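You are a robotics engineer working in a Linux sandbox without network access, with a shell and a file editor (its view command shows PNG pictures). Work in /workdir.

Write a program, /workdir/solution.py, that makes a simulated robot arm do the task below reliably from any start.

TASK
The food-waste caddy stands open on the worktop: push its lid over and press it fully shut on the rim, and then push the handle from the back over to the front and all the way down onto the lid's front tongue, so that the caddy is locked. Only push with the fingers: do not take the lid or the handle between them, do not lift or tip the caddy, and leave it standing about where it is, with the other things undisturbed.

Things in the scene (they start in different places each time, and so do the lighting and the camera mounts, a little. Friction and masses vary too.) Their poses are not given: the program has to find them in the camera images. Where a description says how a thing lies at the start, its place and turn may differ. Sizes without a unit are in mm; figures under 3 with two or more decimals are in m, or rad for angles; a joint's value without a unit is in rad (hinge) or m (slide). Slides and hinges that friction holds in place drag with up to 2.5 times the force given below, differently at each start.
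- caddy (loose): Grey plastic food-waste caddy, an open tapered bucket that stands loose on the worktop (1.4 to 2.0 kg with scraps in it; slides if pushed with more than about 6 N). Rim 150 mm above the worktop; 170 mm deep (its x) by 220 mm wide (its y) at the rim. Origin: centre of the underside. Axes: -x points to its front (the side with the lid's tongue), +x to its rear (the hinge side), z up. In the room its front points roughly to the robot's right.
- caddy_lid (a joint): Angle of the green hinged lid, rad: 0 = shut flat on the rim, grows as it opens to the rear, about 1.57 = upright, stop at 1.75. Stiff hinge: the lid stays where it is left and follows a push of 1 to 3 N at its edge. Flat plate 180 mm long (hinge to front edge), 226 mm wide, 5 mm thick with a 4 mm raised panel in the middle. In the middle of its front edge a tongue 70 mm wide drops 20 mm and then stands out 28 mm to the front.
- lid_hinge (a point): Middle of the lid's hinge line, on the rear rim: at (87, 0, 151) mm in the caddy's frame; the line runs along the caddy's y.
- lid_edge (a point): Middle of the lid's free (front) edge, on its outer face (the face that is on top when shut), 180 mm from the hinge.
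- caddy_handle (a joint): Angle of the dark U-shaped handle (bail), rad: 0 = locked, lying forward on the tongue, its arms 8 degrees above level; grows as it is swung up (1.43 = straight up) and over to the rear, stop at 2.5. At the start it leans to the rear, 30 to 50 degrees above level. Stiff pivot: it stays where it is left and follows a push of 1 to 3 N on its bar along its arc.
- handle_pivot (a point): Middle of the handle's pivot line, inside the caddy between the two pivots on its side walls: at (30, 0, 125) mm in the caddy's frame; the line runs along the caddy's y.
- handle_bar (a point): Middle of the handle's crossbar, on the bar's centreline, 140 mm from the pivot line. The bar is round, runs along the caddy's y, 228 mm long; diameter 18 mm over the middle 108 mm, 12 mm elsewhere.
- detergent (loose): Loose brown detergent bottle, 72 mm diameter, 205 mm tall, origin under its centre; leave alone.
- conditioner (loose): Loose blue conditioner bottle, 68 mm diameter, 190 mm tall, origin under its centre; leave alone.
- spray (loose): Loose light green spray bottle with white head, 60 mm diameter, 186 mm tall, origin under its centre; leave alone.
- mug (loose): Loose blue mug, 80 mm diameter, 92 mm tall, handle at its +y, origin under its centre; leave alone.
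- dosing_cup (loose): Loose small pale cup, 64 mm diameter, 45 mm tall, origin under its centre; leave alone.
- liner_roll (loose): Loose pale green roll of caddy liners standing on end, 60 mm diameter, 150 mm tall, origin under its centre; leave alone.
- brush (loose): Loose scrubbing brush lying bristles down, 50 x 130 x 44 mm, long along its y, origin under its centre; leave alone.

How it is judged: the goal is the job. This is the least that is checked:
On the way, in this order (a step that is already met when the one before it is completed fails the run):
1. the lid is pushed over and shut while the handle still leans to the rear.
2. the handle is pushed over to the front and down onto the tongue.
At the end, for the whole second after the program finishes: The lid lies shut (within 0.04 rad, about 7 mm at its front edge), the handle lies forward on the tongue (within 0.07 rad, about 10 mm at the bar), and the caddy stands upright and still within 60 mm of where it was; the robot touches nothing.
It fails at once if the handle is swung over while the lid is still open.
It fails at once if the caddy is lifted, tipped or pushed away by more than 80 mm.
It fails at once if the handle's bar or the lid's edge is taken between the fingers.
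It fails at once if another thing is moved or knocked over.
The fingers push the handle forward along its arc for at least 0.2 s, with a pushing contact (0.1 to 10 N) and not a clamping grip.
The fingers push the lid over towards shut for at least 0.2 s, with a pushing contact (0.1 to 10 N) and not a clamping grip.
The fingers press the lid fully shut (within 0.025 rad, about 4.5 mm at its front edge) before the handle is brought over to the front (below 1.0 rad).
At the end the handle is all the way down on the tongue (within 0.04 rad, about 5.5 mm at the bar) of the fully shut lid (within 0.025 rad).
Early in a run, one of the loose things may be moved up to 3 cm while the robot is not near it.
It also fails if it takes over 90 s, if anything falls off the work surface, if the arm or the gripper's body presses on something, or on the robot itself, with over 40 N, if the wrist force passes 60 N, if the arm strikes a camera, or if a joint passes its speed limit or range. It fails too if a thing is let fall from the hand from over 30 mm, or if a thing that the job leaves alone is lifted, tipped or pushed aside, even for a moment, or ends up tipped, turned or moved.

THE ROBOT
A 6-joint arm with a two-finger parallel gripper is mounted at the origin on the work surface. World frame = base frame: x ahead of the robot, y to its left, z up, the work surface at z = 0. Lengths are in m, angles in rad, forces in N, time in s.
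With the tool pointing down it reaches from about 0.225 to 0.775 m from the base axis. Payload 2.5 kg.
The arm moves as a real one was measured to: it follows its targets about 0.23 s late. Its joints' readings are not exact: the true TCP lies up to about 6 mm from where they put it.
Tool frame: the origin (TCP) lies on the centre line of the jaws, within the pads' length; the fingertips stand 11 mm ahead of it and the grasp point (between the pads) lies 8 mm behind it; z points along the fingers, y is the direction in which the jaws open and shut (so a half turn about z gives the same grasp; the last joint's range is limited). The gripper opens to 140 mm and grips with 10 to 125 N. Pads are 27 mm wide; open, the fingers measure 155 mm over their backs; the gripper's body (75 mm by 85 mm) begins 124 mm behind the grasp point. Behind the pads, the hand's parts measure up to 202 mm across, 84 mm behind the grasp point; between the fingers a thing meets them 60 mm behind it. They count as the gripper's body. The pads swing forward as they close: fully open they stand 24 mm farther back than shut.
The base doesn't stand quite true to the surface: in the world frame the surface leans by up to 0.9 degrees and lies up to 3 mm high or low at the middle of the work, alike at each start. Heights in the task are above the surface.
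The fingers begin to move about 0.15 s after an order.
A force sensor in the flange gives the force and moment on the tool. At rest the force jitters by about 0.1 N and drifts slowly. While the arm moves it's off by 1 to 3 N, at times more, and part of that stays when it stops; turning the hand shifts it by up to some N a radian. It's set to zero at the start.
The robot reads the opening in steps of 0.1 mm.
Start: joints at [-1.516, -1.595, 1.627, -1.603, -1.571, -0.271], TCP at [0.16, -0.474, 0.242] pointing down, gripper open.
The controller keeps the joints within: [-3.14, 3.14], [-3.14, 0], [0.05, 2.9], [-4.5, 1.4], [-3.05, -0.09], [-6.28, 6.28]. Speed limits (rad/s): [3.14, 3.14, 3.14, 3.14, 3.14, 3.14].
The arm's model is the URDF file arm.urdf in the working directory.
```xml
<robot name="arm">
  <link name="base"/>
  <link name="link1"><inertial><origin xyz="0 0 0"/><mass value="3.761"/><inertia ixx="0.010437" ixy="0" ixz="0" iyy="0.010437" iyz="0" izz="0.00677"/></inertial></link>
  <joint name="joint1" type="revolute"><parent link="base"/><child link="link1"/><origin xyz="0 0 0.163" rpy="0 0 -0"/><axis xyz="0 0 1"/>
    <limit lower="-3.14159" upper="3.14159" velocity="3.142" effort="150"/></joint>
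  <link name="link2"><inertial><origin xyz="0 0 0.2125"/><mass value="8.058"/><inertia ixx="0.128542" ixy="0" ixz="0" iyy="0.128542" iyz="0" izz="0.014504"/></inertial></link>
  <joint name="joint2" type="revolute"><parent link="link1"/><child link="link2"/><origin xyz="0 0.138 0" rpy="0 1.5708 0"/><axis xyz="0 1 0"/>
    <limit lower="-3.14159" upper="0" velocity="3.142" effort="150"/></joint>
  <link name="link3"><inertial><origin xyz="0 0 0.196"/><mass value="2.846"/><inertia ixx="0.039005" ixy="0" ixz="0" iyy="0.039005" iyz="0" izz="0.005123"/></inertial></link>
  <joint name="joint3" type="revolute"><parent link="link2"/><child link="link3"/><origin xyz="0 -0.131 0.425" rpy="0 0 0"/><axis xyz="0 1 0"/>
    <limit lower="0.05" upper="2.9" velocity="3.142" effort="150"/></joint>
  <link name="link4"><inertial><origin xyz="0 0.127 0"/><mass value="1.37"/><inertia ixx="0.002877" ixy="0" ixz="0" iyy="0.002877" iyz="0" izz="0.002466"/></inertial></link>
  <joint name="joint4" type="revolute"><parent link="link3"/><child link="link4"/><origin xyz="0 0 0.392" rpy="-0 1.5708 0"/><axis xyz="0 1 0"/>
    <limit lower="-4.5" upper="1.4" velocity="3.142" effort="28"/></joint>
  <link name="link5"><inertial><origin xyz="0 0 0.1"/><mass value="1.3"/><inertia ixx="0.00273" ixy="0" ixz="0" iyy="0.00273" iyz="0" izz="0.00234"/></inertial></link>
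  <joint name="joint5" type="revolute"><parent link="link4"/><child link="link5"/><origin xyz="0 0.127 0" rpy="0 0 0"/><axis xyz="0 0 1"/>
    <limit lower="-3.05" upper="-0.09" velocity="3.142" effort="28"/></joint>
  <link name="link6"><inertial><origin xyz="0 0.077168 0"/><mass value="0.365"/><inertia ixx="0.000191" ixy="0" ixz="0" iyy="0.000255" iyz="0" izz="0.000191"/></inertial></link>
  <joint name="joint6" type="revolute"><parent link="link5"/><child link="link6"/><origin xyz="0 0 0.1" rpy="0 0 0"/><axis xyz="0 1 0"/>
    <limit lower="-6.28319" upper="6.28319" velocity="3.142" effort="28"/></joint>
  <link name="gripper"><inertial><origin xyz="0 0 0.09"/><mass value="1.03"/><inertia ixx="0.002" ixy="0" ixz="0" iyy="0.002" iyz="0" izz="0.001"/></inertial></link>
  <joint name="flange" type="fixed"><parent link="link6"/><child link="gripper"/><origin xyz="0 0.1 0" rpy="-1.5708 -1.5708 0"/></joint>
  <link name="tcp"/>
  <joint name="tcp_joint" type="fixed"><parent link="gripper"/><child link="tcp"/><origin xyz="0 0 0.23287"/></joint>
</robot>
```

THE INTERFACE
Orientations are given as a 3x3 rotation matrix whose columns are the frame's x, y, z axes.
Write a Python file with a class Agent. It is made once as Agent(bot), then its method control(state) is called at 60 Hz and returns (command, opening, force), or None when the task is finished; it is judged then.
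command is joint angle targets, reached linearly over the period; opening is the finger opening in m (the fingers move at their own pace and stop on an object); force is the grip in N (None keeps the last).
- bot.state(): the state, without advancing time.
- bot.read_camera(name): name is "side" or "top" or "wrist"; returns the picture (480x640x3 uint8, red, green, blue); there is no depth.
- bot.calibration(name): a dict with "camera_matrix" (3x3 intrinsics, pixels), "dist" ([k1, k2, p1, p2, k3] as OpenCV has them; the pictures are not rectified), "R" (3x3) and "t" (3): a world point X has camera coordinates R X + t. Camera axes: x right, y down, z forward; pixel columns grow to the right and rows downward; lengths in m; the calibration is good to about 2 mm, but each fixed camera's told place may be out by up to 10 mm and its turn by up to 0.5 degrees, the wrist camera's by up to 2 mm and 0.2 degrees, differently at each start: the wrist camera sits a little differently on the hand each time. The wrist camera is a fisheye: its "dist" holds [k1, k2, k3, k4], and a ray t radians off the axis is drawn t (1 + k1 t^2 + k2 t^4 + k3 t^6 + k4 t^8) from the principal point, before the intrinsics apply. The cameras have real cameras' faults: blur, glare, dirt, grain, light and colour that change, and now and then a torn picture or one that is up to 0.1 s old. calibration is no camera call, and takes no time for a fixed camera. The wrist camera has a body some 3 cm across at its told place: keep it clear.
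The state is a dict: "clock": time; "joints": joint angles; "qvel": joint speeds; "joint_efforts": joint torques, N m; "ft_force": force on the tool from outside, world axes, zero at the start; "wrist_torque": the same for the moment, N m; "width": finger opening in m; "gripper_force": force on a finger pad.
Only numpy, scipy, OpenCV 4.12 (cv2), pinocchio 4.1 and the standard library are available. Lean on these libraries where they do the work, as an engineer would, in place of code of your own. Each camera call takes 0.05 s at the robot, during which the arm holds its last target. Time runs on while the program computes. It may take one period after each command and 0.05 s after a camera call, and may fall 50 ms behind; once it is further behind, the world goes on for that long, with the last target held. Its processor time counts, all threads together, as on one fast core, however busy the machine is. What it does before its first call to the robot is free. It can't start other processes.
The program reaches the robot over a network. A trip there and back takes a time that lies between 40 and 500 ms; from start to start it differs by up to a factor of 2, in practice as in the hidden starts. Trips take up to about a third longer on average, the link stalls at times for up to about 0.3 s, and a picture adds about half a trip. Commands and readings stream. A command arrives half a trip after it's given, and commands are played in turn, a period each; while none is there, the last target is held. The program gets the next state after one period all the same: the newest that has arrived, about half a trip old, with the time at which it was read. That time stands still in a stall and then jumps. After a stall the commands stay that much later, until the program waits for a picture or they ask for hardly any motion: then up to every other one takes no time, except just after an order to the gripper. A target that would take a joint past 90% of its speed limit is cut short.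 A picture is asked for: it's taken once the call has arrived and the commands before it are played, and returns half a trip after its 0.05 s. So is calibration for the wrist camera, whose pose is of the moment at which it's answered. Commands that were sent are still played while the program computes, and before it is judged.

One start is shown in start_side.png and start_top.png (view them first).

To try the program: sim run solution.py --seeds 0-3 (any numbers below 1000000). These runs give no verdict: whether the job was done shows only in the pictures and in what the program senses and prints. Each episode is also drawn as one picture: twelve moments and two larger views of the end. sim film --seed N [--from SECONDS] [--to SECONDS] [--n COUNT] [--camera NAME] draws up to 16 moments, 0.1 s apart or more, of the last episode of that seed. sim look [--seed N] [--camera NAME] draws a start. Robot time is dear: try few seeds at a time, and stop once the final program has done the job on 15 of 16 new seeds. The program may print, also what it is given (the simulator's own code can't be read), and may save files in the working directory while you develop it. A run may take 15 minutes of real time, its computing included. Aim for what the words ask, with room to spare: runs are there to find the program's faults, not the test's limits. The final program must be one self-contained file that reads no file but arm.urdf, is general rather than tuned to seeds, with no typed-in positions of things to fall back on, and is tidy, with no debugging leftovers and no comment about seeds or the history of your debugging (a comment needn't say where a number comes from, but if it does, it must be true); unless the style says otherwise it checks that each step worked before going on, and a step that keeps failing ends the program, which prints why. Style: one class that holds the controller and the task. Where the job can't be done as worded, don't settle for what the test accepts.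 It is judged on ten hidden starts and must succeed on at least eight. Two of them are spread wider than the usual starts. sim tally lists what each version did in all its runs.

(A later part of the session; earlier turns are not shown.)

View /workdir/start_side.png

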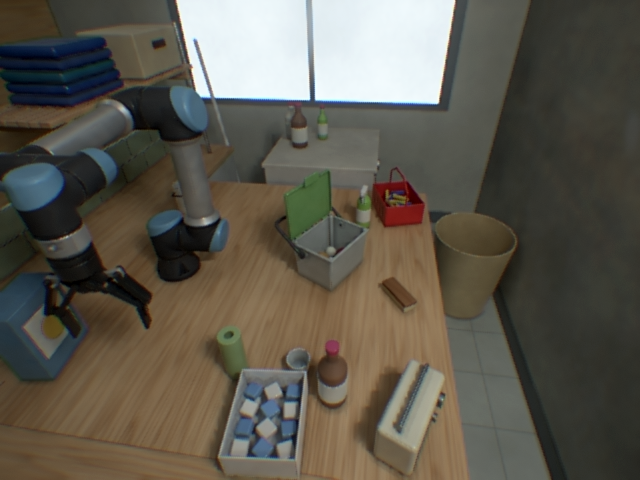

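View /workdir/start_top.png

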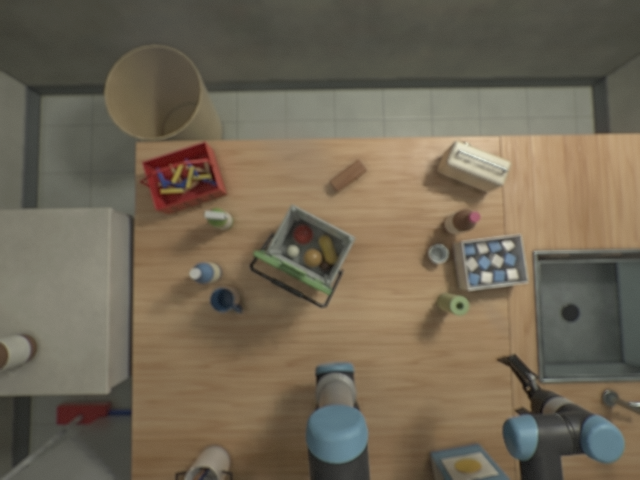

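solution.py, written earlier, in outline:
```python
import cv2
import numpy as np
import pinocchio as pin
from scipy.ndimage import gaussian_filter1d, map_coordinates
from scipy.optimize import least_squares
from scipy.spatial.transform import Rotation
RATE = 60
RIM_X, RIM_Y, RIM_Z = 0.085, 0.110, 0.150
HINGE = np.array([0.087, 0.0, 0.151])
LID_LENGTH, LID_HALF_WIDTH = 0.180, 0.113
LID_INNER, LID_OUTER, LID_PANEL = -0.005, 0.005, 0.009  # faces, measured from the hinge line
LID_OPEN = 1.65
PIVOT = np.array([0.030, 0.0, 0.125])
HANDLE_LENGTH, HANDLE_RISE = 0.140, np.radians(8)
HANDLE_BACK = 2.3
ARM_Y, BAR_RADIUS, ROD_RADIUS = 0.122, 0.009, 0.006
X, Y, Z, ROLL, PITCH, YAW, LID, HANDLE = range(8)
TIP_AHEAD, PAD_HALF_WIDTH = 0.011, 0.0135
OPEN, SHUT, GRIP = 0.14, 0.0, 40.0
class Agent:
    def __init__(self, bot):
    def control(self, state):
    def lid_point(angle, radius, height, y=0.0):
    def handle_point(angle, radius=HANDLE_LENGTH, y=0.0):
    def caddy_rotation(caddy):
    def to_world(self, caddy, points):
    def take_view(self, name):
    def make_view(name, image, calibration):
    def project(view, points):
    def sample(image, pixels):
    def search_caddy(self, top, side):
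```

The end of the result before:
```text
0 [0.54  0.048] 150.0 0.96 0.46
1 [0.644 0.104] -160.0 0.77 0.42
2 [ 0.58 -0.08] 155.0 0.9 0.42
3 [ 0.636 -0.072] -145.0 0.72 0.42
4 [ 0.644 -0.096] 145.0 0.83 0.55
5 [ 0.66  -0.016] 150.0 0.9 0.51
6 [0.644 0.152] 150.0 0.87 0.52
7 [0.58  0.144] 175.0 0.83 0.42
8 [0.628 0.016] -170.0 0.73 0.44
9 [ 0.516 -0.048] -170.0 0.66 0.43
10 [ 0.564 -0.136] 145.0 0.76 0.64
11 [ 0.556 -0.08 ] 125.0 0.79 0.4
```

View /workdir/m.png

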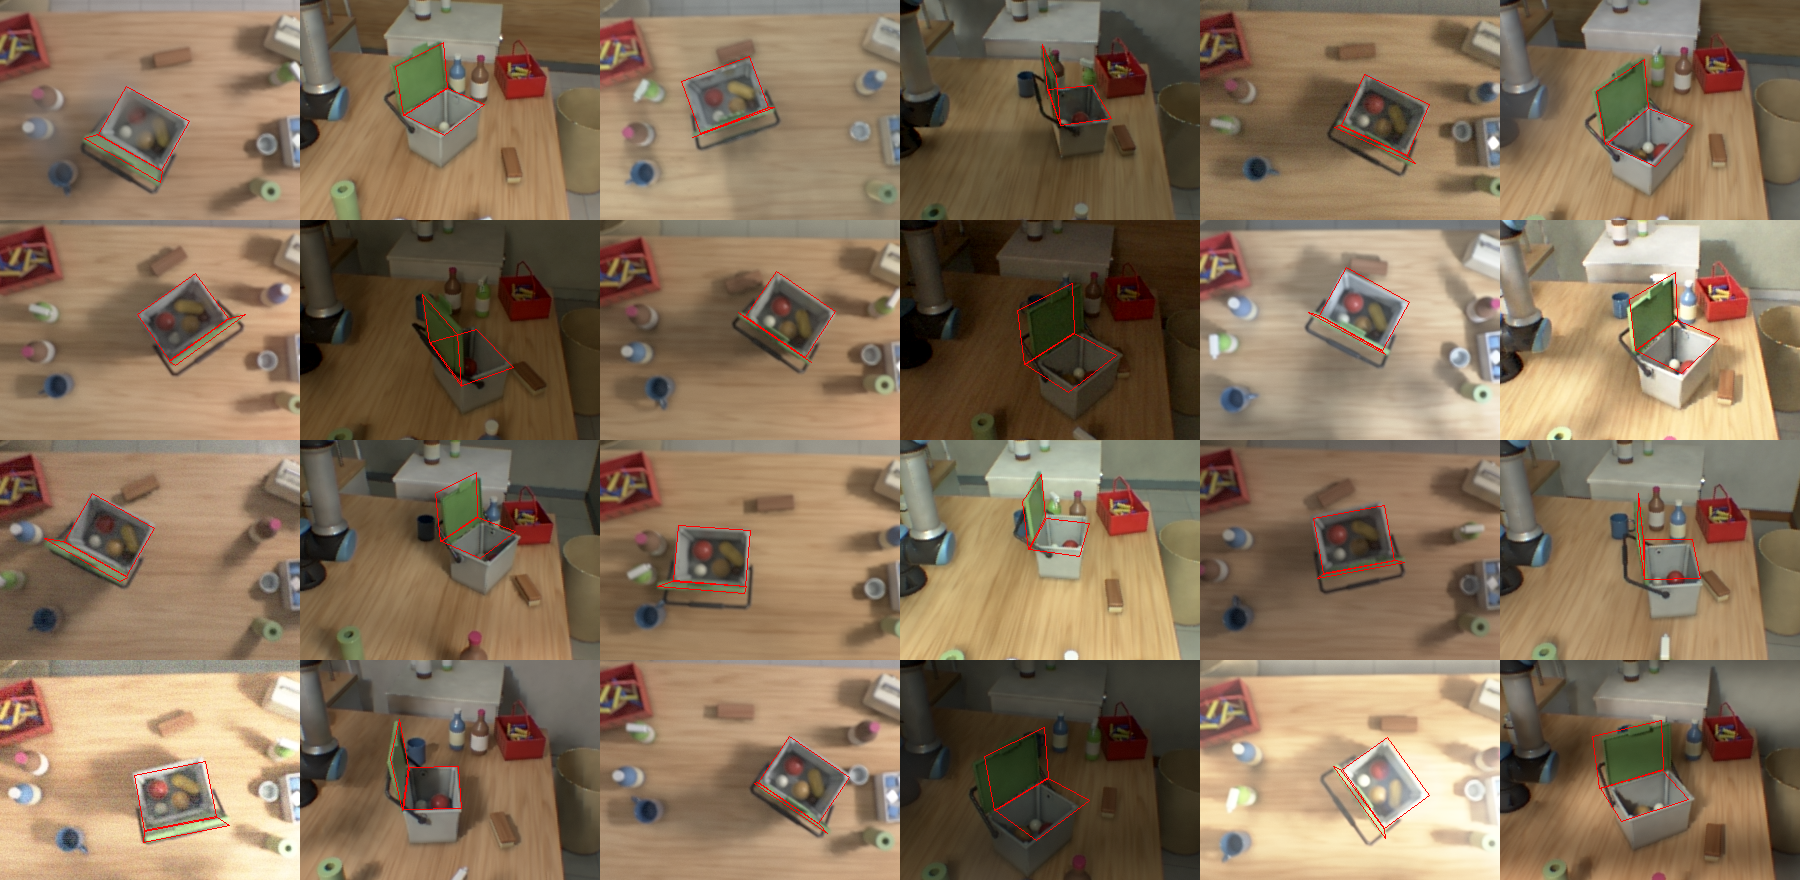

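```bash
cd /workdir; cat >> solution.py <<'EOF'

    def outlines(self, caddy):
        """The model's straight features as (kind, start, end), in the caddy's frame.

        The lid's edges come in pairs, of the inner and the outer face.
        """
        length, half, tongue = LID_LENGTH, LID_HALF_WIDTH, 0.045
        edges = [((0.02, half), (length, half)), ((length, half), (length, tongue)),
                 ((length, -tongue), (length, -half)), ((length, -half), (0.02, -half)),
                 ((0.0, -half), (0.0, half))]
        lines = [("lid", *(self.lid_point(caddy[LID], r, height, y) for r, y in edge))
                 for edge in edges for height in (LID_INNER, LID_OUTER)]
        rods = [("bar", (HANDLE_LENGTH, -0.05), (HANDLE_LENGTH, 0.05))]
        for sign in (-1, 1):
            rods += [("rod", (HANDLE_LENGTH, sign * 0.06), (HANDLE_LENGTH, sign * 0.105)),
                     ("rod", (0.015, sign * ARM_Y), (0.12, sign * ARM_Y))]
        lines += [(kind, *(self.handle_point(caddy[HANDLE], r, y) for r, y in ends)) for kind, *ends in rods]
        return lines

    def outline_points(self, caddy):
        """World points along every feature, as an array of features x points x 3."""
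        share = np.linspace(0.05, 0.95, 12)[:, None]
        return self.to_world(caddy, np.array([a + share * (b - a) for _, a, b in self.outlines(caddy)]))

    def behind_lid(self, caddy, eye, points):
        """Which world points the lid hides from the eye."""
        axes = self.caddy_rotation(caddy) @ Rotation.from_euler("y", caddy[LID]).as_matrix()
        hinge = self.to_world(caddy, HINGE)
        eye, points = (eye - hinge) @ axes, (points - hinge) @ axes
        hit = eye + (points - eye) * (eye[2] / (eye[2] - points[:, 2]))[:, None]
        return ((eye[2] * points[:, 2] < 0) & (np.abs(hit[:, 1]) < LID_HALF_WIDTH + 0.004)
                & (hit[:, 0] < 0.008) & (hit[:, 0] > -LID_LENGTH - 0.004))

    def match(self, view, caddy, reach):
        """Look up to `reach` pixels across each visible feature for the lid's edge or the dark handle.

        Returns rows of (feature, point, pixel x, y, normal x, y) and the number of points tried.
        """
        world = self.outline_points(caddy)
        pixels = self.project(view, world)
        eye = -view["R"].T @ view["t"]
        lid_middle = self.project(view, self.to_world(caddy, self.lid_point(caddy[LID], LID_LENGTH / 2, 0.0)))
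        steps = np.arange(-reach - 20, reach + 21)
        window = np.abs(steps) <= reach
        rows, tried = [], 0
        for index, (kind, _, _) in enumerate(self.outlines(caddy)):
            at = pixels[index]
            along = np.gradient(at, axis=0)
            if np.linalg.norm(at[-1] - at[0]) < 15:
                continue
            along /= np.linalg.norm(along, axis=1, keepdims=True)
            normal = along[:, ::-1] * [1, -1]
            seen = (at > 8).all(1) & (at < [632, CLEAR_ROWS]).all(1)
            if kind == "lid":
                normal *= np.sign(np.sum((at - lid_middle) * normal))
                if np.sum((at - pixels[index ^ 1]) * normal) < 0:  # its twin forms the silhouette
                    continue
            else:
                seen &= ~self.behind_lid(caddy, eye, world[index])
            scan = (at[:, None, None] + steps[:, None, None] * normal[:, None, None]
                    + np.array([-2, 0, 2])[:, None] * along[:, None, None])
            if kind == "lid":
                profile = np.clip(self.sample(view["green"], scan).mean(2), *LID_GREEN)
                response = -gaussian_filter1d(profile, 1.5, order=1) / np.ptp(LID_GREEN)
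                least = 0.06
            else:
                radius = BAR_RADIUS if kind == "bar" else ROD_RADIUS
                width = view["camera_matrix"][0, 0] * radius / np.linalg.norm(world[index].mean(0) - eye)
                slope = gaussian_filter1d(self.sample(view["light"], scan).mean(2), 1.5, order=1)
                shift = int(round(width))
                rise, fall = np.roll(slope, -shift, 1), -np.roll(slope, shift, 1)
                response = np.sqrt(np.maximum(rise, 0) * np.maximum(fall, 0))
                least = 0.02
            tried += seen.sum()
            for k in np.flatnonzero(seen):
                peak = np.argmax(response[k] * window * (1 - 0.5 * (steps / reach) ** 2))
                near = slice(peak - 2, peak + 3)
                if response[k, peak] > least:
                    offset = np.average(steps[near], weights=np.maximum(response[k, near], 0) ** 2)
                    rows.append((index, k, *(at[k] + offset * normal[k]), *normal[k]))
        return np.array(rows).reshape(-1, 6), tried

    def fit(self, views, guess, reaches=(36, 24, 12, 6, 4)):
        """Fit the model to wrist views. Returns the estimate and the shares of lid and handle found."""
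        prior = guess.copy()
        prior[[Z, ROLL, PITCH]] = 0
        spread = np.array([0.015, 0.015, 0.004, 0.006, 0.006, 0.06, 0.1, 0.15])
        caddy = guess
        for reach in reaches:
            matches = [self.match(view, caddy, reach) for view in views]

            def misfit(trial):
                world = self.outline_points(trial)
                errors = []
                for view, (rows, _) in zip(views, matches):
                    if len(rows):
                        at = self.project(view, world[rows[:, 0].astype(int), rows[:, 1].astype(int)])
                        errors.append(np.sum((at - rows[:, 2:4]) * rows[:, 4:], 1))
                return np.concatenate(errors + [2 * (trial - prior) / spread])

            caddy = least_squares(misfit, caddy, x_scale=spread, loss="cauchy", f_scale=max(1.5, reach / 5),
                                  max_nfev=10).x
        good = np.abs(misfit(caddy)[:-len(caddy)]) < 2.5
        return caddy, good.sum() / max(1, sum(tried for _, tried in matches))
EOF
sed -i 's/^OPEN, SHUT, GRIP.*/&\nCLEAR_ROWS = 258  # the fingers hide nothing above this row of the wrist picture\nLID_GREEN = (0.0, 0.07)  # greenness of grey and of the lid at its palest/' solution.py
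cat > dev/draw.py <<'EOF'
import sys,time; sys.path.insert(0,'.')
from solution import *
import pickle,glob
np.set_printoptions(precision=4,suppress=True,linewidth=150)
a=Agent.__new__(Agent)
def draw(s,c,S=2,rows=290):
    v=a.make_view(s['name'],s['im'],s['cal'])
    im=cv2.resize(s['im'][...,::-1],None,fx=S,fy=S,interpolation=cv2.INTER_CUBIC)
    P=lambda p:((p+.5)*S-.5).round().astype(np.int32)
    for l in a.project(v,a.outline_points(c)): cv2.polylines(im,[P(l)],False,(0,0,255))
    rim=np.array([[x*RIM_X,y*RIM_Y,RIM_Z] for x,y in((1,1),(1,-1),(-1,-1),(-1,1))])
    for p in P(a.project(v,a.to_world(c,rim))): cv2.circle(im,tuple(map(int,p)),3,(255,0,255),-1)
    for r in a.match(v,c,6)[0]: cv2.circle(im,tuple(map(int,P(r[2:4]))),2,(255,0,0),-1)
    return im[:rows*S]
EOF
cat > dev/f1.py <<'EOF'
from draw import *
o,l=pickle.load(open(glob.glob('data/p_*')[0],'rb'))
V=[a.make_view(s['name'],s['im'],s['cal']) for s in o]
c,g=a.search_caddy(V[0],V[1]); print(c)
t=time.process_time(); c2,q=a.fit(V[3:6],c); print(c2,q,time.process_time()-t)
for k in (3,4,5): print(a.fit(V[k:k+1],c))
cv2.imwrite('m.png',np.vstack([draw(o[k],c2,3)[:800,:1500] for k in (3,5)]))
EOF
python3 dev/f1.py
```

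View /workdir/m.png

```text
[0.54  0.048 0.    0.    0.    2.618 1.65  2.3  ]
[ 0.5326  0.0497  0.0094 -0.0122 -0.0002  2.619   1.6852  2.4063] 0.8791208791208791 0.2215155900000001
(array([ 0.5296,  0.047 ,  0.0063, -0.0011,  0.    ,  2.6055,  1.6888,  2.2987]), np.float64(0.9433962264150944))
(array([ 0.5284,  0.0512,  0.0002, -0.    ,  0.0001,  2.6177,  1.662 ,  2.3038]), np.float64(0.7333333333333333))
(array([ 0.5355,  0.0487,  0.0098, -0.0017, -0.0003,  2.6239,  1.7033,  2.453 ]), np.float64(0.8333333333333334))
```

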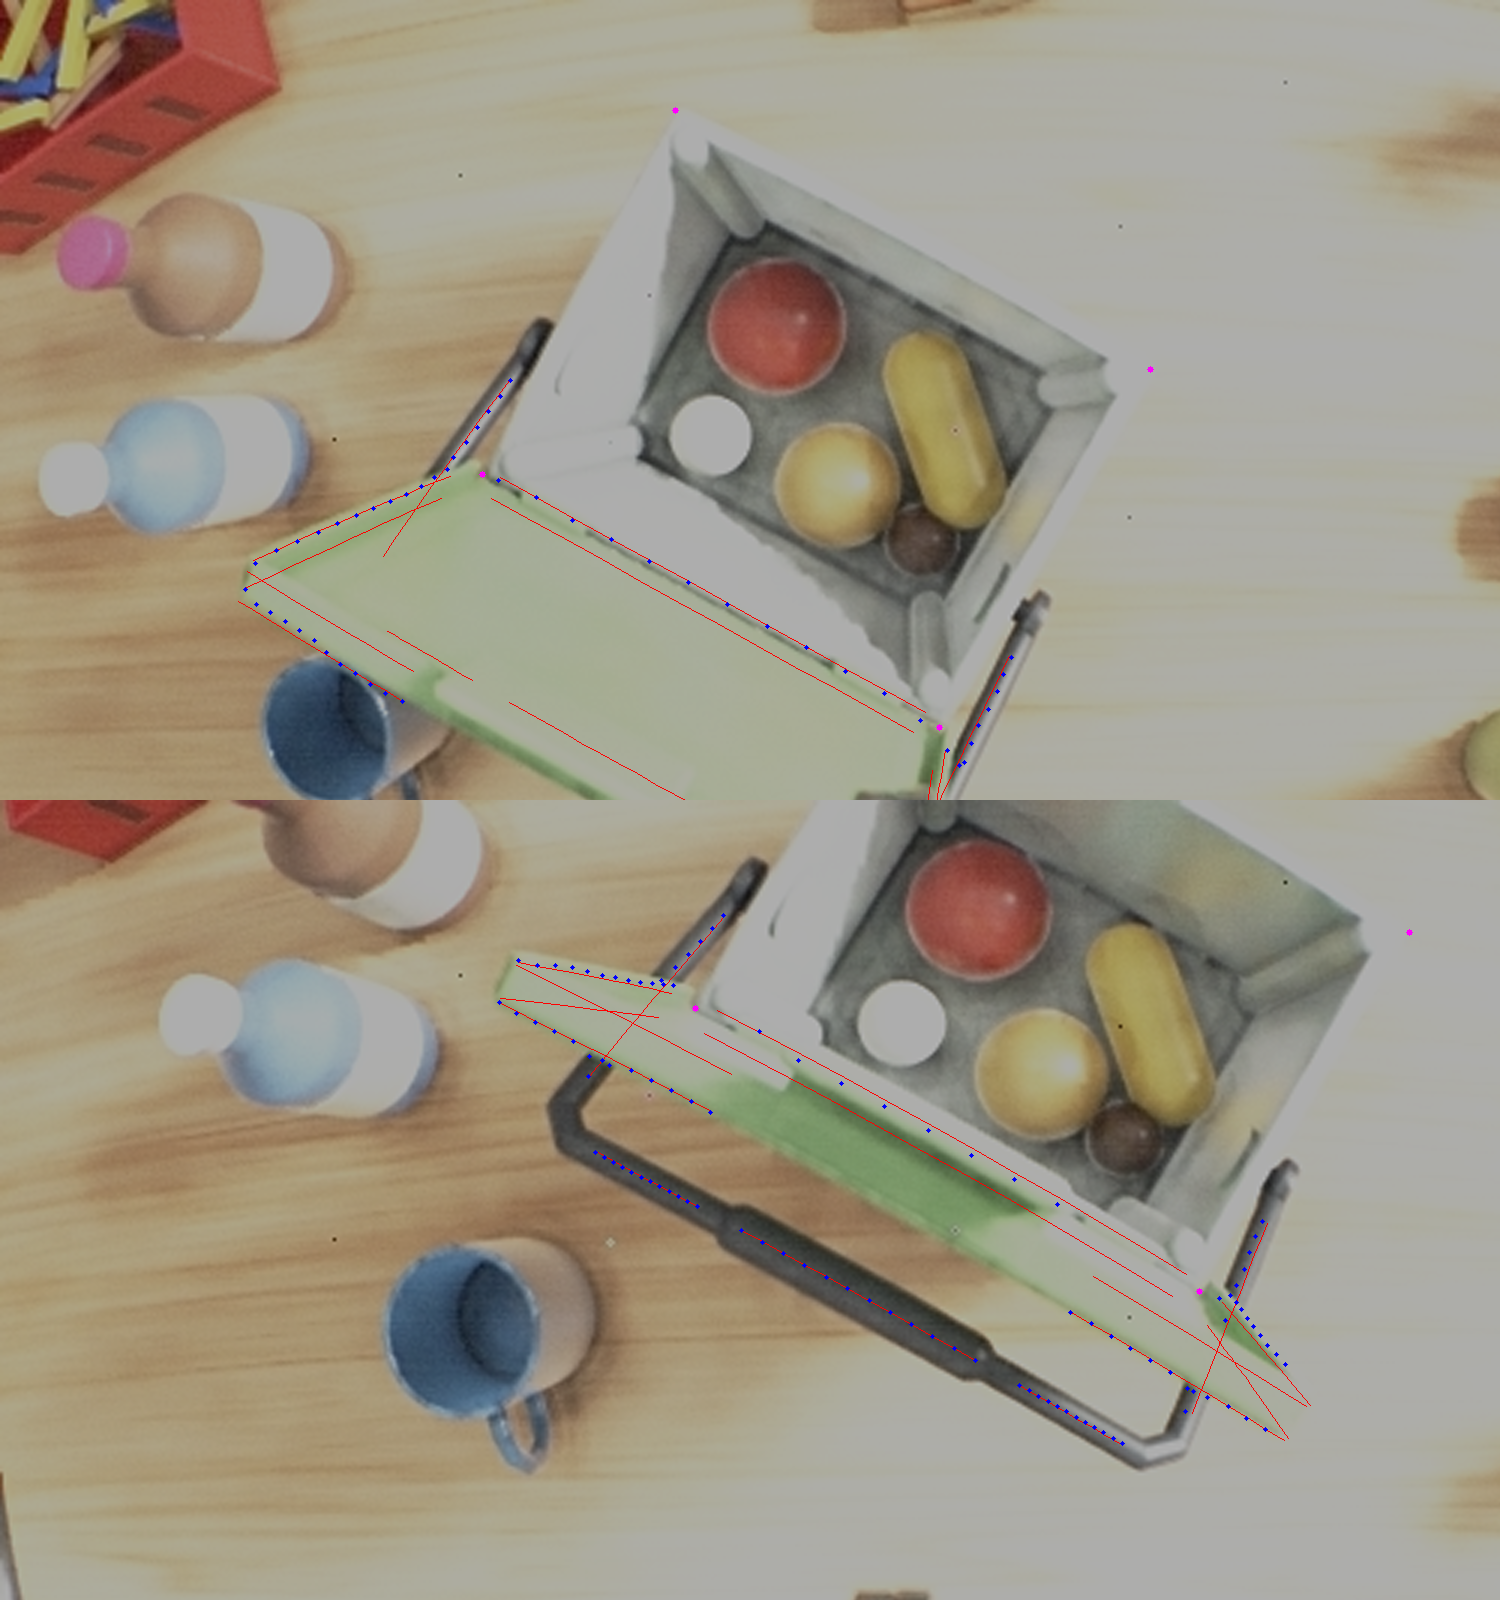

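```bash
cd /workdir; cat >> solution.py <<'EOF'

    # ------------------------------------------------------------------ motion

    def forward(self, joints):
        pin.framesForwardKinematics(self.model, self.data, np.asarray(joints, float))
        return self.data.oMf[self.tcp].copy()

    def inverse(self, pose, joints):
        """The joint angles near `joints` that put the TCP at `pose`."""
        for _ in range(60):
            error = pin.log(self.forward(joints).actInv(pose)).vector
            if np.linalg.norm(error) < 1e-6:
                if (joints > self.model.lowerPositionLimit).all() and (joints < self.model.upperPositionLimit).all():
                    return joints
                break
            jacobian = pin.computeFrameJacobian(self.model, self.data, joints, self.tcp)
            step = np.linalg.solve(jacobian.T @ jacobian + 1e-5 * np.eye(6), jacobian.T @ error)
            joints = joints + step * min(1.0, 0.3 / np.abs(step).max())
        raise RuntimeError(f"the arm cannot reach {pose.translation.round(3)}")

    @staticmethod
    def hand_axes(tilt):
        """The tool's axes in the caddy's frame: camera to the front, hand leaning `tilt` to the rear."""
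        return Rotation.from_euler("y", tilt).as_matrix() @ np.diag([-1.0, 1.0, -1.0])

    def hand_pose(self, tip, tilt=0.0):
        """The TCP's pose with the middle of the shut fingertips at `tip` in the caddy's frame."""
        axes = self.caddy_rotation(self.caddy) @ self.hand_axes(tilt)
        return pin.SE3(axes, self.to_world(self.caddy, np.asarray(tip)) - TIP_AHEAD * axes[:, 2])

    def tip(self, joints):
        """Where the joint angles put the middle of the shut fingertips, in the caddy's frame."""
        world = self.forward(joints).act(np.array([0, 0, TIP_AHEAD]))
        return (world - self.caddy[:3]) @ self.caddy_rotation(self.caddy)

    @staticmethod
    def ramp(seconds):
        """One share per period, running smoothly from 0 to 1."""
        time = np.linspace(0, 1, max(2, int(seconds * RATE)) + 1)[1:]
        return time - np.sin(2 * np.pi * time) / (2 * np.pi) * 0.5 - np.sin(4 * np.pi * time) / (4 * np.pi) * 0.5

    def move_joints(self, goal, speed=0.7):
        start = self.target
        for share in self.ramp(0.5 + np.abs(goal - start).max() / speed):
            self.target = start + share * (goal - start)
            yield

    def move(self, goal, speed=0.2):
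        """Move the TCP in a straight line."""
        start = self.forward(self.target)
        turn = pin.log3(start.rotation.T @ goal.rotation)
        shift = goal.translation - start.translation
        for share in self.ramp(0.35 + max(np.linalg.norm(shift) / speed, np.linalg.norm(turn) / 0.6)):
            pose = pin.SE3(start.rotation @ pin.exp3(share * turn), start.translation + share * shift)
            self.target = self.inverse(pose, self.target)
            yield

    def settle(self):
        """Hold until the readings show the arm at rest at its target and the fingers in place."""
        for _ in range(3 * RATE):
            yield
            if (np.abs(self.state["joints"] - self.target).max() < 0.002 and np.abs(self.state["qvel"]).max() < 0.006
                    and abs(self.state["width"] - self.opening) < 0.004):
                return

    def mean_force(self, periods=8):
        forces = []
        for _ in range(periods):
            yield
            forces.append(self.state["ft_force"])
        return np.mean(forces, 0)

    def sweep(self, path, seconds, what):
        """Follow path(0..1), a pose of the TCP, and give up if the fingers meet too much resistance."""
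        rest = yield from self.mean_force(4)
        for share in self.ramp(seconds):
            self.target = self.inverse(path(share), self.target)
            yield
            if np.linalg.norm(self.state["ft_force"] - rest) > JAM_FORCE:
                yield from self.move_joints(np.array(self.state["joints"]))
                raise RuntimeError(f"the {what} jams")

    def press(self, path, gap, rest, force):
        """Creep along path(height above the expected stop) until the fingers bear `force`.

        Returns the fingertips' height in the caddy's frame, or None if they found no stop.
        """
        for height in np.arange(gap, -PRESS_DEPTH, -PRESS_SPEED / RATE):
            self.target = self.inverse(path(height), self.target)
            yield
            if self.state["ft_force"][2] - rest[2] > force:
                return self.tip(self.state["joints"])[2]
        return None

    # -------------------------------------------------------------------- task

    def locate(self):
        for _ in range(3):
            self.caddy, green = self.search_caddy(self.take_view("top"), self.take_view("side"))
            yield
            if green > 0.3:
                return
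        raise RuntimeError("no open caddy is in sight")

    def go_over_caddy(self):
        start = self.forward(self.target)
        start.translation[2] = LOOK_HEIGHT + TIP_AHEAD
        yield from self.move(start, 0.3)
        goal = self.hand_pose((LOOK_FROM[0], 0, LOOK_HEIGHT))
        seed = self.target.copy()
        seed[0] += np.arctan2(*goal.translation[1::-1]) - np.arctan2(*start.translation[1::-1])
        seed[5] -= pin.log3(goal.rotation @ self.forward(seed).rotation.T)[2]
        yield from self.move_joints(self.inverse(goal, seed))

    def look(self, places=LOOK_FROM):
        views = []
        for x in places:
            yield from self.move(self.hand_pose((x, 0, LOOK_HEIGHT)))
            yield from self.settle()
            views.append(self.take_view("wrist"))
        self.caddy, found = self.fit(views, self.caddy)
        print(self.state["clock"], self.caddy.round(4), found)

    def lid_pose(self, angle, radius, gap=0.0):
        """The pose that puts the fingertips' front edge `gap` off the lid's raised panel."""
        tilt = 0.22 * angle
        edge = self.lid_point(angle, radius, LID_PANEL + gap)
        return self.hand_pose(edge - PAD_HALF_WIDTH * self.hand_axes(tilt)[:, 0], tilt)

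    def shut_lid(self):
        first, last = self.caddy[LID] + 0.15, 0.06
        outer, inner = 0.148, 0.138
        self.opening = SHUT
        start = self.lid_pose(first, outer)
        above = start.copy()
        above.translation[2] = LOOK_HEIGHT
        yield from self.move(above)
        yield from self.settle()
        yield from self.move(start, 0.15)
        yield from self.settle()
        yield from self.sweep(lambda s: self.lid_pose(first + s * (last - first), outer + s * (inner - outer)), 6.0, "lid")
        yield from self.move(self.lid_pose(last, inner, 0.004))
        yield from self.settle()
        rest = yield from self.mean_force()
        height = yield from self.press(lambda gap: self.lid_pose(0.0, inner, gap), last * inner + 0.004, rest, 7.0)
        print("lid stop", height, self.state["clock"])
        yield from self.mean_force(40)
        yield from self.move(self.lid_pose(0.0, inner, 0.05))
        self.caddy[LID] = 0.0

    def run(self):
        try:
            yield from self.locate()
            yield from self.go_over_caddy()
            yield from self.look()
            yield from self.shut_lid()
            self.opening = OPEN
            yield from self.move(self.hand_pose((0, 0, 0.33)))
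            yield from self.look(LOOK_FROM[::-1])
        except RuntimeError as error:
            print(f"Stopped: {error}.")
EOF
python3 - <<'EOF'
s=open('solution.py').read()
s=s.replace("LID_GREEN = (0.0, 0.07)  # greenness of grey and of the lid at its palest\n","""LID_GREEN = (0.0, 0.07)  # greenness of grey and of the lid at its palest
LOOK_FROM, LOOK_HEIGHT = (0.21, 0.10), 0.41  # fingertips' x and z for wrist pictures
JAM_FORCE = 14.0
PRESS_SPEED, PRESS_DEPTH = 0.002, 0.012
""")
s=s.replace("""((length, -half), (0.02, -half)),
                 ((0.0, -half), (0.0, half))]""","""((length, -half), (0.02, -half))]""")
s=s.replace("""        rods = [("bar",""","""        lines += [("lid", *self.lid_point(caddy[LID], 0.0, height, np.array([-half, half])))
                  for height in (0.0, LID_OUTER)]
        rods = [("bar",""")
open('solution.py','w').write(s)
EOF
cat > dev/tail.py <<'EOF'


import pickle, time, os
_Base = Agent
class Agent(_Base):
    def __init__(s, bot):
        s.shots=[]; s.log=[]; s.fits=[]
        super().__init__(bot)
    def make_view(s,name,image,cal):
        s.shots.append(dict(name=name,im=image,cal=cal,t=s.state['clock'],guess=None if s.caddy is None else s.caddy.copy()))
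        v=_Base.make_view(name,image,cal); v['id']=len(s.shots)-1; return v
    def fit(s,views,guess,*a,**k):
        r=super().fit(views,guess,*a,**k); s.fits.append(([v['id'] for v in views],guess.copy(),r[0].copy(),r[1:],a,k))
        print('fit t=%.1f'%s.state['clock'],r[0].round(4).tolist(),np.round(r[1:],2).tolist()); return r
    def control(s, st):
        r=super().control(st)
        g=s.script; names=[]
        while g is not None and getattr(g,'gi_frame',None) is not None: names.append(g.__name__); g=g.gi_yieldfrom
        s.log.append((s.target.copy(),dict(st),None if s.caddy is None else s.caddy.copy(),'/'.join(names[1:])))
        if r is None:
            n='data/r_%03d.pkl'%len([f for f in os.listdir('data') if f.startswith('r_')])
            n='data/r_%d.pkl'%(time.time()*1000%1e9)
            pickle.dump((s.shots,s.log,s.fits),open(n,'wb')); print(n)
        return r
EOF
cat > dev/go.sh <<'EOF'
cd /workdir; cat solution.py dev/tail.py > dev/logged.py; sim run dev/logged.py --seeds $1
EOF
bash dev/go.sh 1-1
```

```text
seed 1: ran (36.53 s, 1.1 s of it while the program computed)
  peaks (forces smoothed over 0.04 s; joint_speed as a share of its limit): {'wrist_N': 5.75, 'joint_speed': 0.28}
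  printed:
    fit t=6.3 [0.6447, 0.1144, 0.0135, -0.0116, -0.0012, -2.8213, 1.6755, 2.3812] [0.6]
    6.3 [ 6.4470e-01  1.1440e-01  1.3500e-02 -1.1600e-02 -1.2000e-03 -2.8213e+00
      1.6755e+00  2.3812e+00] 0.6016949152542372
    lid stop None 29.1083
    fit t=34.6 [0.6366, 0.1096, 0.0116, -0.0001, 0.0002, -2.8225, -0.0017, 2.2723] [0.94]
    34.6 [ 6.3660e-01  1.0960e-01  1.1600e-02 -1.0000e-04  2.0000e-04 -2.8225e+00
     -1.7000e-03  2.2723e+00] 0.936046511627907
    data/r_219456415.pkl
seed 1 drawn, picture: /workdir/pics/film_2_1.png
1 run
```

View /workdir/pics/film_2_1.png

```bash
cd /workdir; cat > dev/show.py <<'EOF'
from draw import *
f=sys.argv[1] if len(sys.argv)>1 else sorted(glob.glob('data/r_*'))[-1]
shots,log,fits=pickle.load(open(f,'rb'))
out=[]
for ids,g,c,q,ar,k in fits:
    c,*q=a.fit([a.make_view('wrist',shots[i]['im'],shots[i]['cal']) for i in ids],g,*ar,**k); print(c,q)
    r=[draw(shots[i],c,2)[:,160:1120] for i in ids]
    out.append(np.hstack(r+[r[0]*0]*(2-len(r))))
cv2.imwrite('m.png',np.vstack(out))
EOF
cat > dev/tr.py <<'EOF'
from draw import *
f=sys.argv[3] if len(sys.argv)>3 else sorted(glob.glob('data/r_*'))[-1]
shots,log,fits=pickle.load(open(f,'rb'))
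a.model=pin.buildModelFromUrdf('arm.urdf');a.data=a.model.createData();a.tcp=a.model.getFrameId('tcp')
import re
for i,(q,st,c,n) in enumerate(log):
    if c is None or i%int(sys.argv[2]) or not re.search(sys.argv[1],n): continue
    a.caddy=c
    print('%.2f'%st['clock'],n,(a.tip(q)*1e3).round(1)[[0,2]],(a.tip(st['joints'])*1e3).round(1)[[0,2]],(st['ft_force']@a.caddy_rotation(c)).round(1),st['width'])
EOF
python3 dev/show.py; python3 dev/tr.py shut_lid 15
```

View /workdir/m.png

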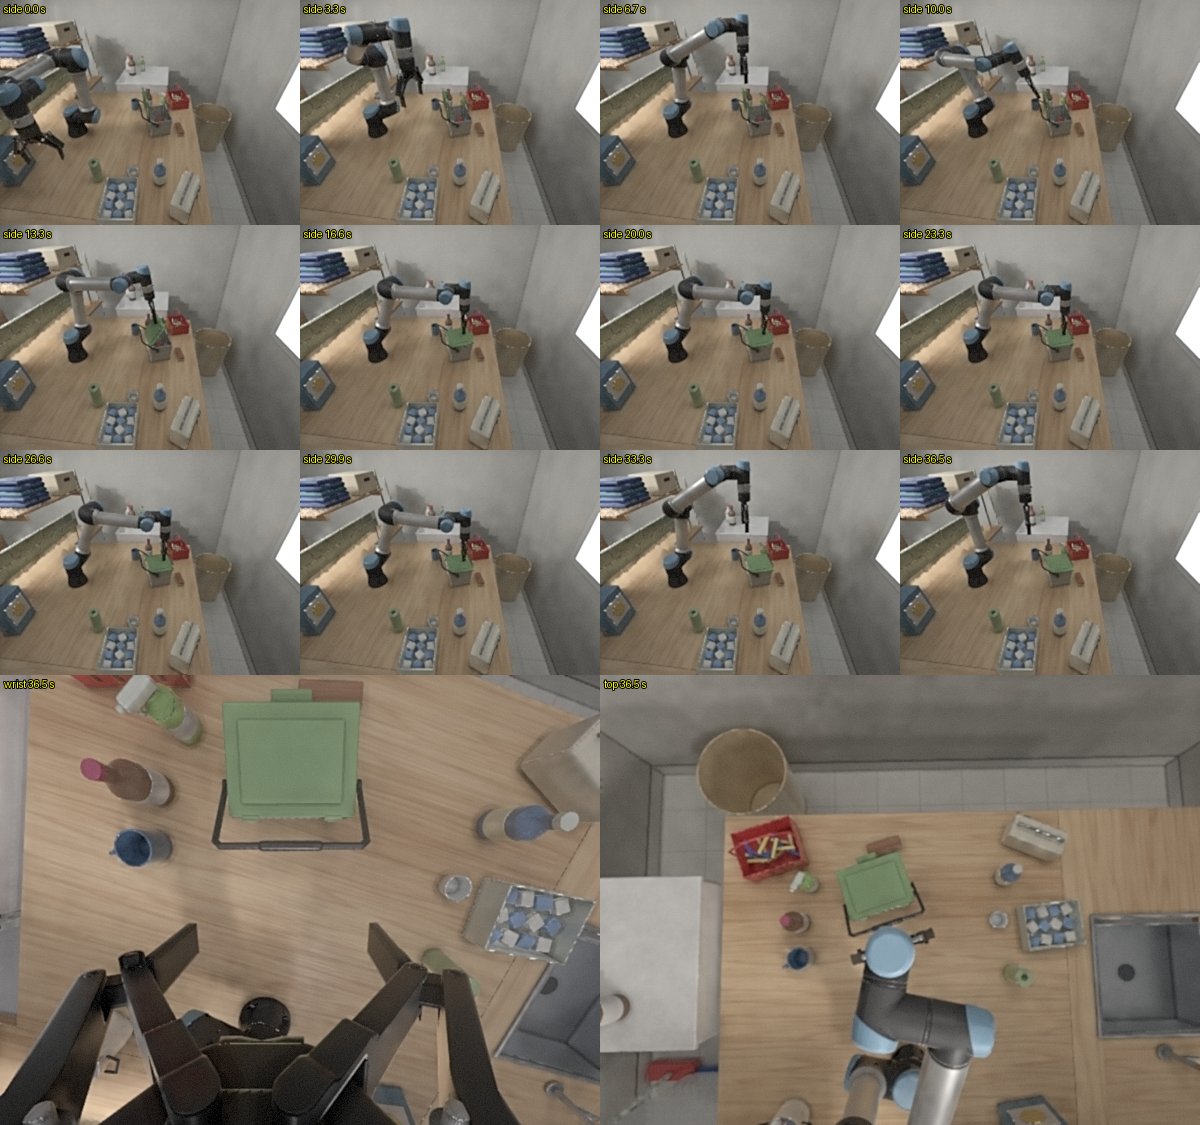

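```text
[ 0.6447  0.1144  0.0135 -0.0116 -0.0012 -2.8213  1.6755  2.3812] [np.float64(0.6016949152542372)]
[ 0.6366  0.1096  0.0116 -0.0001  0.0002 -2.8225 -0.0017  2.2723] [np.float64(0.936046511627907)]
6.87 shut_lid/move [105.4 396. ] [104.4 396.2] [-3.2 -8.1 -0.3] 0.140012
7.12 shut_lid/move [118.3 392.6] [105.4 395.8] [-3.9 -8.8  0.2] 0.10934
7.37 shut_lid/move [129.8 389.9] [115.2 393.9] [-2.9 -7.6  1.3] 0.046860000000000006
7.62 shut_lid/move [143.7 386.7] [127.6 390.9] [-3.1 -7.9  0.9] 0.0
7.88 shut_lid/settle [145.5 386.2] [140.6 387.9] [-1.8 -7.6  1.2] 0.0
8.12 shut_lid/settle [145.5 386.2] [144.9 386.6] [-1.7 -7.8  2.3] 0.0
8.38 shut_lid/settle [145.5 386.2] [145.5 386.3] [-1.7 -7.9  2.2] 0.0
8.62 shut_lid/move [145.5 376.2] [145.5 386.2] [-2.2 -7.4  2.2] 0.0
8.88 shut_lid/move [145.5 341.6] [145.4 376.8] [-1.4 -7.4  2.9] 0.0
9.12 shut_lid/move [145.4 311.3] [145.3 349. ] [-1.3 -7.4  2.4] 0.0
9.38 shut_lid/move [145.4 286.9] [145.2 317.2] [-0.8 -6.6  1.9] 0.0
9.62 shut_lid/settle [145.4 286.7] [145.3 293. ] [-1.6 -8.   2. ] 0.0
9.88 shut_lid/settle [145.4 286.7] [145.4 287.4] [-1.4 -7.8  2.2] 0.0
10.12 shut_lid/sweep [145.4 286.7] [145.4 286.8] [-1.3 -7.5  1.7] 0.0
10.37 shut_lid/sweep [144.9 286.8] [145.4 286.7] [-1.3 -7.6  1.9] 0.0
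10.62 shut_lid/sweep [142.4 287.6] [144.9 286.8] [-1.7 -7.4  1.7] 0.0
10.87 shut_lid/sweep [136.7 289.1] [142.9 287.4] [-1.4 -7.8  1.8] 0.0
11.12 shut_lid/sweep [127.3 291. ] [137.6 288.8] [-1.7 -7.6  1.3] 0.0
11.37 shut_lid/sweep [114.3 292.6] [129.3 290.7] [-2.1 -7.7  2.1] 0.0
11.62 shut_lid/sweep [ 98.7 293.1] [117.2 292.2] [ 0.8 -7.3  1. ] 0.0
11.87 shut_lid/sweep [ 82.3 291.7] [102.4 292.9] [ 0.1 -6.6  1.4] 0.0
12.12 shut_lid/sweep [ 66.5 288.5] [ 86.2 291.9] [-1.  -6.7  1. ] 0.0
12.37 shut_lid/sweep [ 52.4 284.1] [ 70.3 289.3] [-0.5 -6.3  1.3] 0.0
12.62 shut_lid/sweep [ 40.6 279. ] [ 55.4 285. ] [-1.4 -6.7  2.1] 0.0
12.88 shut_lid/sweep [ 30.6 273.7] [ 43.  280.1] [-1.9 -6.6  1.9] 0.0
13.12 shut_lid/sweep [ 21.8 268.1] [ 32.6 274.9] [-2.3 -7.1  2.7] 0.0
13.37 shut_lid/sweep [ 13.2 261.7] [ 23.8 269.5] [-2.6 -6.8  2.8] 0.0
13.62 shut_lid/sweep [  4.5 253.9] [ 14.9 263.1] [-2.8 -6.8  2.3] 0.0
13.88 shut_lid/sweep [ -4.7 244.2] [  6.1 255.5] [-3.  -6.9  2.5] 0.0
14.12 shut_lid/sweep [-13.7 232.4] [ -3.  246.2] [-3.3 -7.4  2.4] 0.0
14.38 shut_lid/sweep [-21.8 218.9] [-12.  234.9] [-2.8 -7.5  2.5] 0.0
14.62 shut_lid/sweep [-28.2 204.9] [-20.  222.2] [-3.6 -7.8  1.8] 0.0
14.87 shut_lid/sweep [-32.5 191.8] [-26.8 208.3] [-3.4 -7.5  1.9] 0.0
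15.12 shut_lid/sweep [-34.9 181.2] [-31.7 194.6] [-3.6 -7.2  2. ] 0.0
15.38 shut_lid/sweep [-36.1 173.7] [-34.5 183.6] [-4.6 -6.6  1.3] 0.0
15.62 shut_lid/sweep [-36.6 169.7] [-35.9 175.7] [-4.  -7.4  1. ] 0.0
15.87 shut_lid/sweep [-36.7 168.2] [-36.6 170.9] [-3.9 -7.3  1. ] -0.0
16.12 shut_lid/move [-36.7 168.2] [-36.8 168.8] [-4.  -7.4  1.1] -0.0
16.38 shut_lid/move [-36.5 171.8] [-36.7 168.6] [-3.4 -7.4  0.8] 0.0
16.62 shut_lid/settle [-36.5 172.1] [-36.5 170.9] [-4.  -8.   0.4] 0.0
16.87 shut_lid/mean_force [-36.5 172.1] [-36.5 171.9] [-3.8 -7.5  0.1] 0.0
17.12 shut_lid/press [-37.5 171.9] [-36.6 172.1] [-3.4 -8.1  0.2] 0.0
17.37 shut_lid/press [-37.5 171.4] [-37.4 172. ] [-4.1 -7.4 -0.5] 0.0
17.62 shut_lid/press [-37.5 170.9] [-37.5 171.5] [-3.7 -7.9  0. ] 0.0
17.88 shut_lid/press [-37.5 170.4] [-37.5 171. ] [-3.7 -7.7 -0. ] 0.0
18.12 shut_lid/press [-37.5 169.9] [-37.5 170.5] [-4.1 -7.6  0.1] 0.0
18.37 shut_lid/press [-37.5 169.4] [-37.5 170.1] [-4.  -7.5  0.6] 0.0
18.62 shut_lid/press [-37.5 168.9] [-37.5 169.6] [-3.6 -7.4 -0. ] 0.0
18.88 shut_lid/press [-37.5 168.4] [-37.5 169. ] [-3.6 -7.4  0.1] 0.0
19.12 shut_lid/press [-37.5 167.9] [-37.5 168.7] [-3.2 -7.1  0.7] -0.0
19.37 shut_lid/press [-37.5 167.4] [-37.6 168.2] [-4. -7.  1.] -0.0
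19.62 shut_lid/press [-37.5 166.9] [-37.6 167.7] [-4.3 -7.3  1. ] -0.0
19.88 shut_lid/press [-37.5 166.4] [-37.6 167.2] [-4.6 -7.2  1. ] -0.0
20.12 shut_lid/press [-37.5 165.9] [-37.6 166.7] [-4.3 -7.5  1. ] -0.0
20.38 shut_lid/press [-37.5 165.4] [-37.6 166.2] [-4.2 -7.1  1. ] -0.0
20.62 shut_lid/press [-37.5 164.9] [-37.6 165.7] [-4.3 -6.9  0.6] -0.0
20.87 shut_lid/press [-37.5 164.4] [-37.6 165.3] [-4.4 -6.8  1.1] -0.0
21.12 shut_lid/press [-37.5 163.9] [-37.6 164.6] [-4.4 -7.1  1.1] -0.0
21.37 shut_lid/press [-37.5 163.4] [-37.6 164.2] [-4.9 -7.2  1. ] -0.0
21.62 shut_lid/press [-37.5 162.9] [-37.6 163.7] [-4.5 -7.6  1.3] -0.0
21.88 shut_lid/press [-37.5 162.4] [-37.6 163.2] [-4.7 -7.2  1.2] -0.0
22.12 shut_lid/press [-37.5 161.9] [-37.6 162.7] [-4.4 -7.5  1. ] -0.0
22.37 shut_lid/press [-37.5 161.4] [-37.6 162.2] [-4.7 -7.6  1.3] -0.0
22.62 shut_lid/press [-37.5 160.9] [-37.6 161.7] [-4.1 -7.5  1.4] -0.0
22.88 shut_lid/press [-37.5 160.4] [-37.6 161.2] [-4.9 -7.7  1.6] -0.0
23.12 shut_lid/press [-37.5 159.9] [-37.7 160.7] [-4.6 -7.8  1.5] -0.0
23.38 shut_lid/press [-37.5 159.4] [-37.6 160.2] [-4.5 -7.5  1.7] -0.0
23.62 shut_lid/press [-37.5 158.9] [-37.6 159.7] [-4.8 -7.7  1.6] -0.0
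23.88 shut_lid/press [-37.5 158.4] [-37.6 159.2] [-5.  -7.8  1.5] -0.0
24.12 shut_lid/press [-37.5 157.9] [-37.6 158.7] [-5.  -7.4  0.9] -0.0
24.37 shut_lid/press [-37.5 157.4] [-37.6 158.2] [-5.  -7.7  1.1] -0.0
24.62 shut_lid/press [-37.5 156.9] [-37.7 157.7] [-4.6 -8.1  0.8] -0.0
24.87 shut_lid/press [-37.5 156.4] [-37.6 157.2] [-4.7 -7.8  1.3] -0.0
25.12 shut_lid/press [-37.5 155.9] [-37.6 156.7] [-4.7 -7.7  1. ] -0.0
25.38 shut_lid/press [-37.5 155.4] [-37.6 156.2] [-4.6 -7.8  0.9] -0.0
25.62 shut_lid/press [-37.5 154.9] [-37.6 155.7] [-4.9 -7.5  1. ] -0.0
25.87 shut_lid/press [-37.5 154.4] [-37.6 155.2] [-4.9 -8.1  0.9] -0.0
26.12 shut_lid/press [-37.5 153.9] [-37.6 154.7] [-5.2 -7.8  0.9] -0.0
26.38 shut_lid/press [-37.5 153.4] [-37.6 154.2] [-5.1 -7.6  0.7] -0.0
26.62 shut_lid/press [-37.5 152.9] [-37.6 153.7] [-4.8 -7.6  1. ] -0.0
26.87 shut_lid/press [-37.5 152.4] [-37.6 153.2] [-4.8 -7.1  1.1] -0.0
27.12 shut_lid/press [-37.5 151.9] [-37.6 152.7] [-4.5 -7.1  0.9] -0.0
27.37 shut_lid/press [-37.5 151.4] [-37.6 152.2] [-4.7 -7.4  0.9] -0.0
27.62 shut_lid/press [-37.5 150.9] [-37.6 151.6] [-4.7 -7.3  0.9] -0.0
27.88 shut_lid/press [-37.5 150.4] [-37.6 151.2] [-4.5 -7.6  0.6] -0.0
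28.12 shut_lid/press [-37.5 149.9] [-37.6 150.7] [-4.9 -7.3  0.9] -0.0
28.38 shut_lid/press [-37.5 149.4] [-37.6 150.2] [-5.1 -7.3  0.6] -0.0
28.62 shut_lid/press [-37.5 148.9] [-37.6 149.7] [-4.9 -7.1  0.6] -0.0
28.87 shut_lid/press [-37.5 148.4] [-37.6 149.2] [-5.1 -7.2  0.8] -0.0
29.12 shut_lid/mean_force [-37.5 148. ] [-37.6 148.8] [-4.7 -7.9  2.4] -0.0
29.37 shut_lid/mean_force [-37.5 148. ] [-37.7 148.7] [-3.3 -8.4  4.9] 0.0
29.62 shut_lid/mean_force [-37.5 148. ] [-37.7 148.7] [-3.1 -8.1  5.4] 0.0
29.87 shut_lid/move [-37.5 152.8] [-37.7 148.6] [-3.1 -8.1  5.8] 0.0
30.12 shut_lid/move [-37.5 183.1] [-37.4 153.7] [-4.3 -8.  -0.8] 0.0
30.38 shut_lid/move [-37.5 209.9] [-37.7 178.7] [-4.8 -7.6 -0.2] 0.0
```

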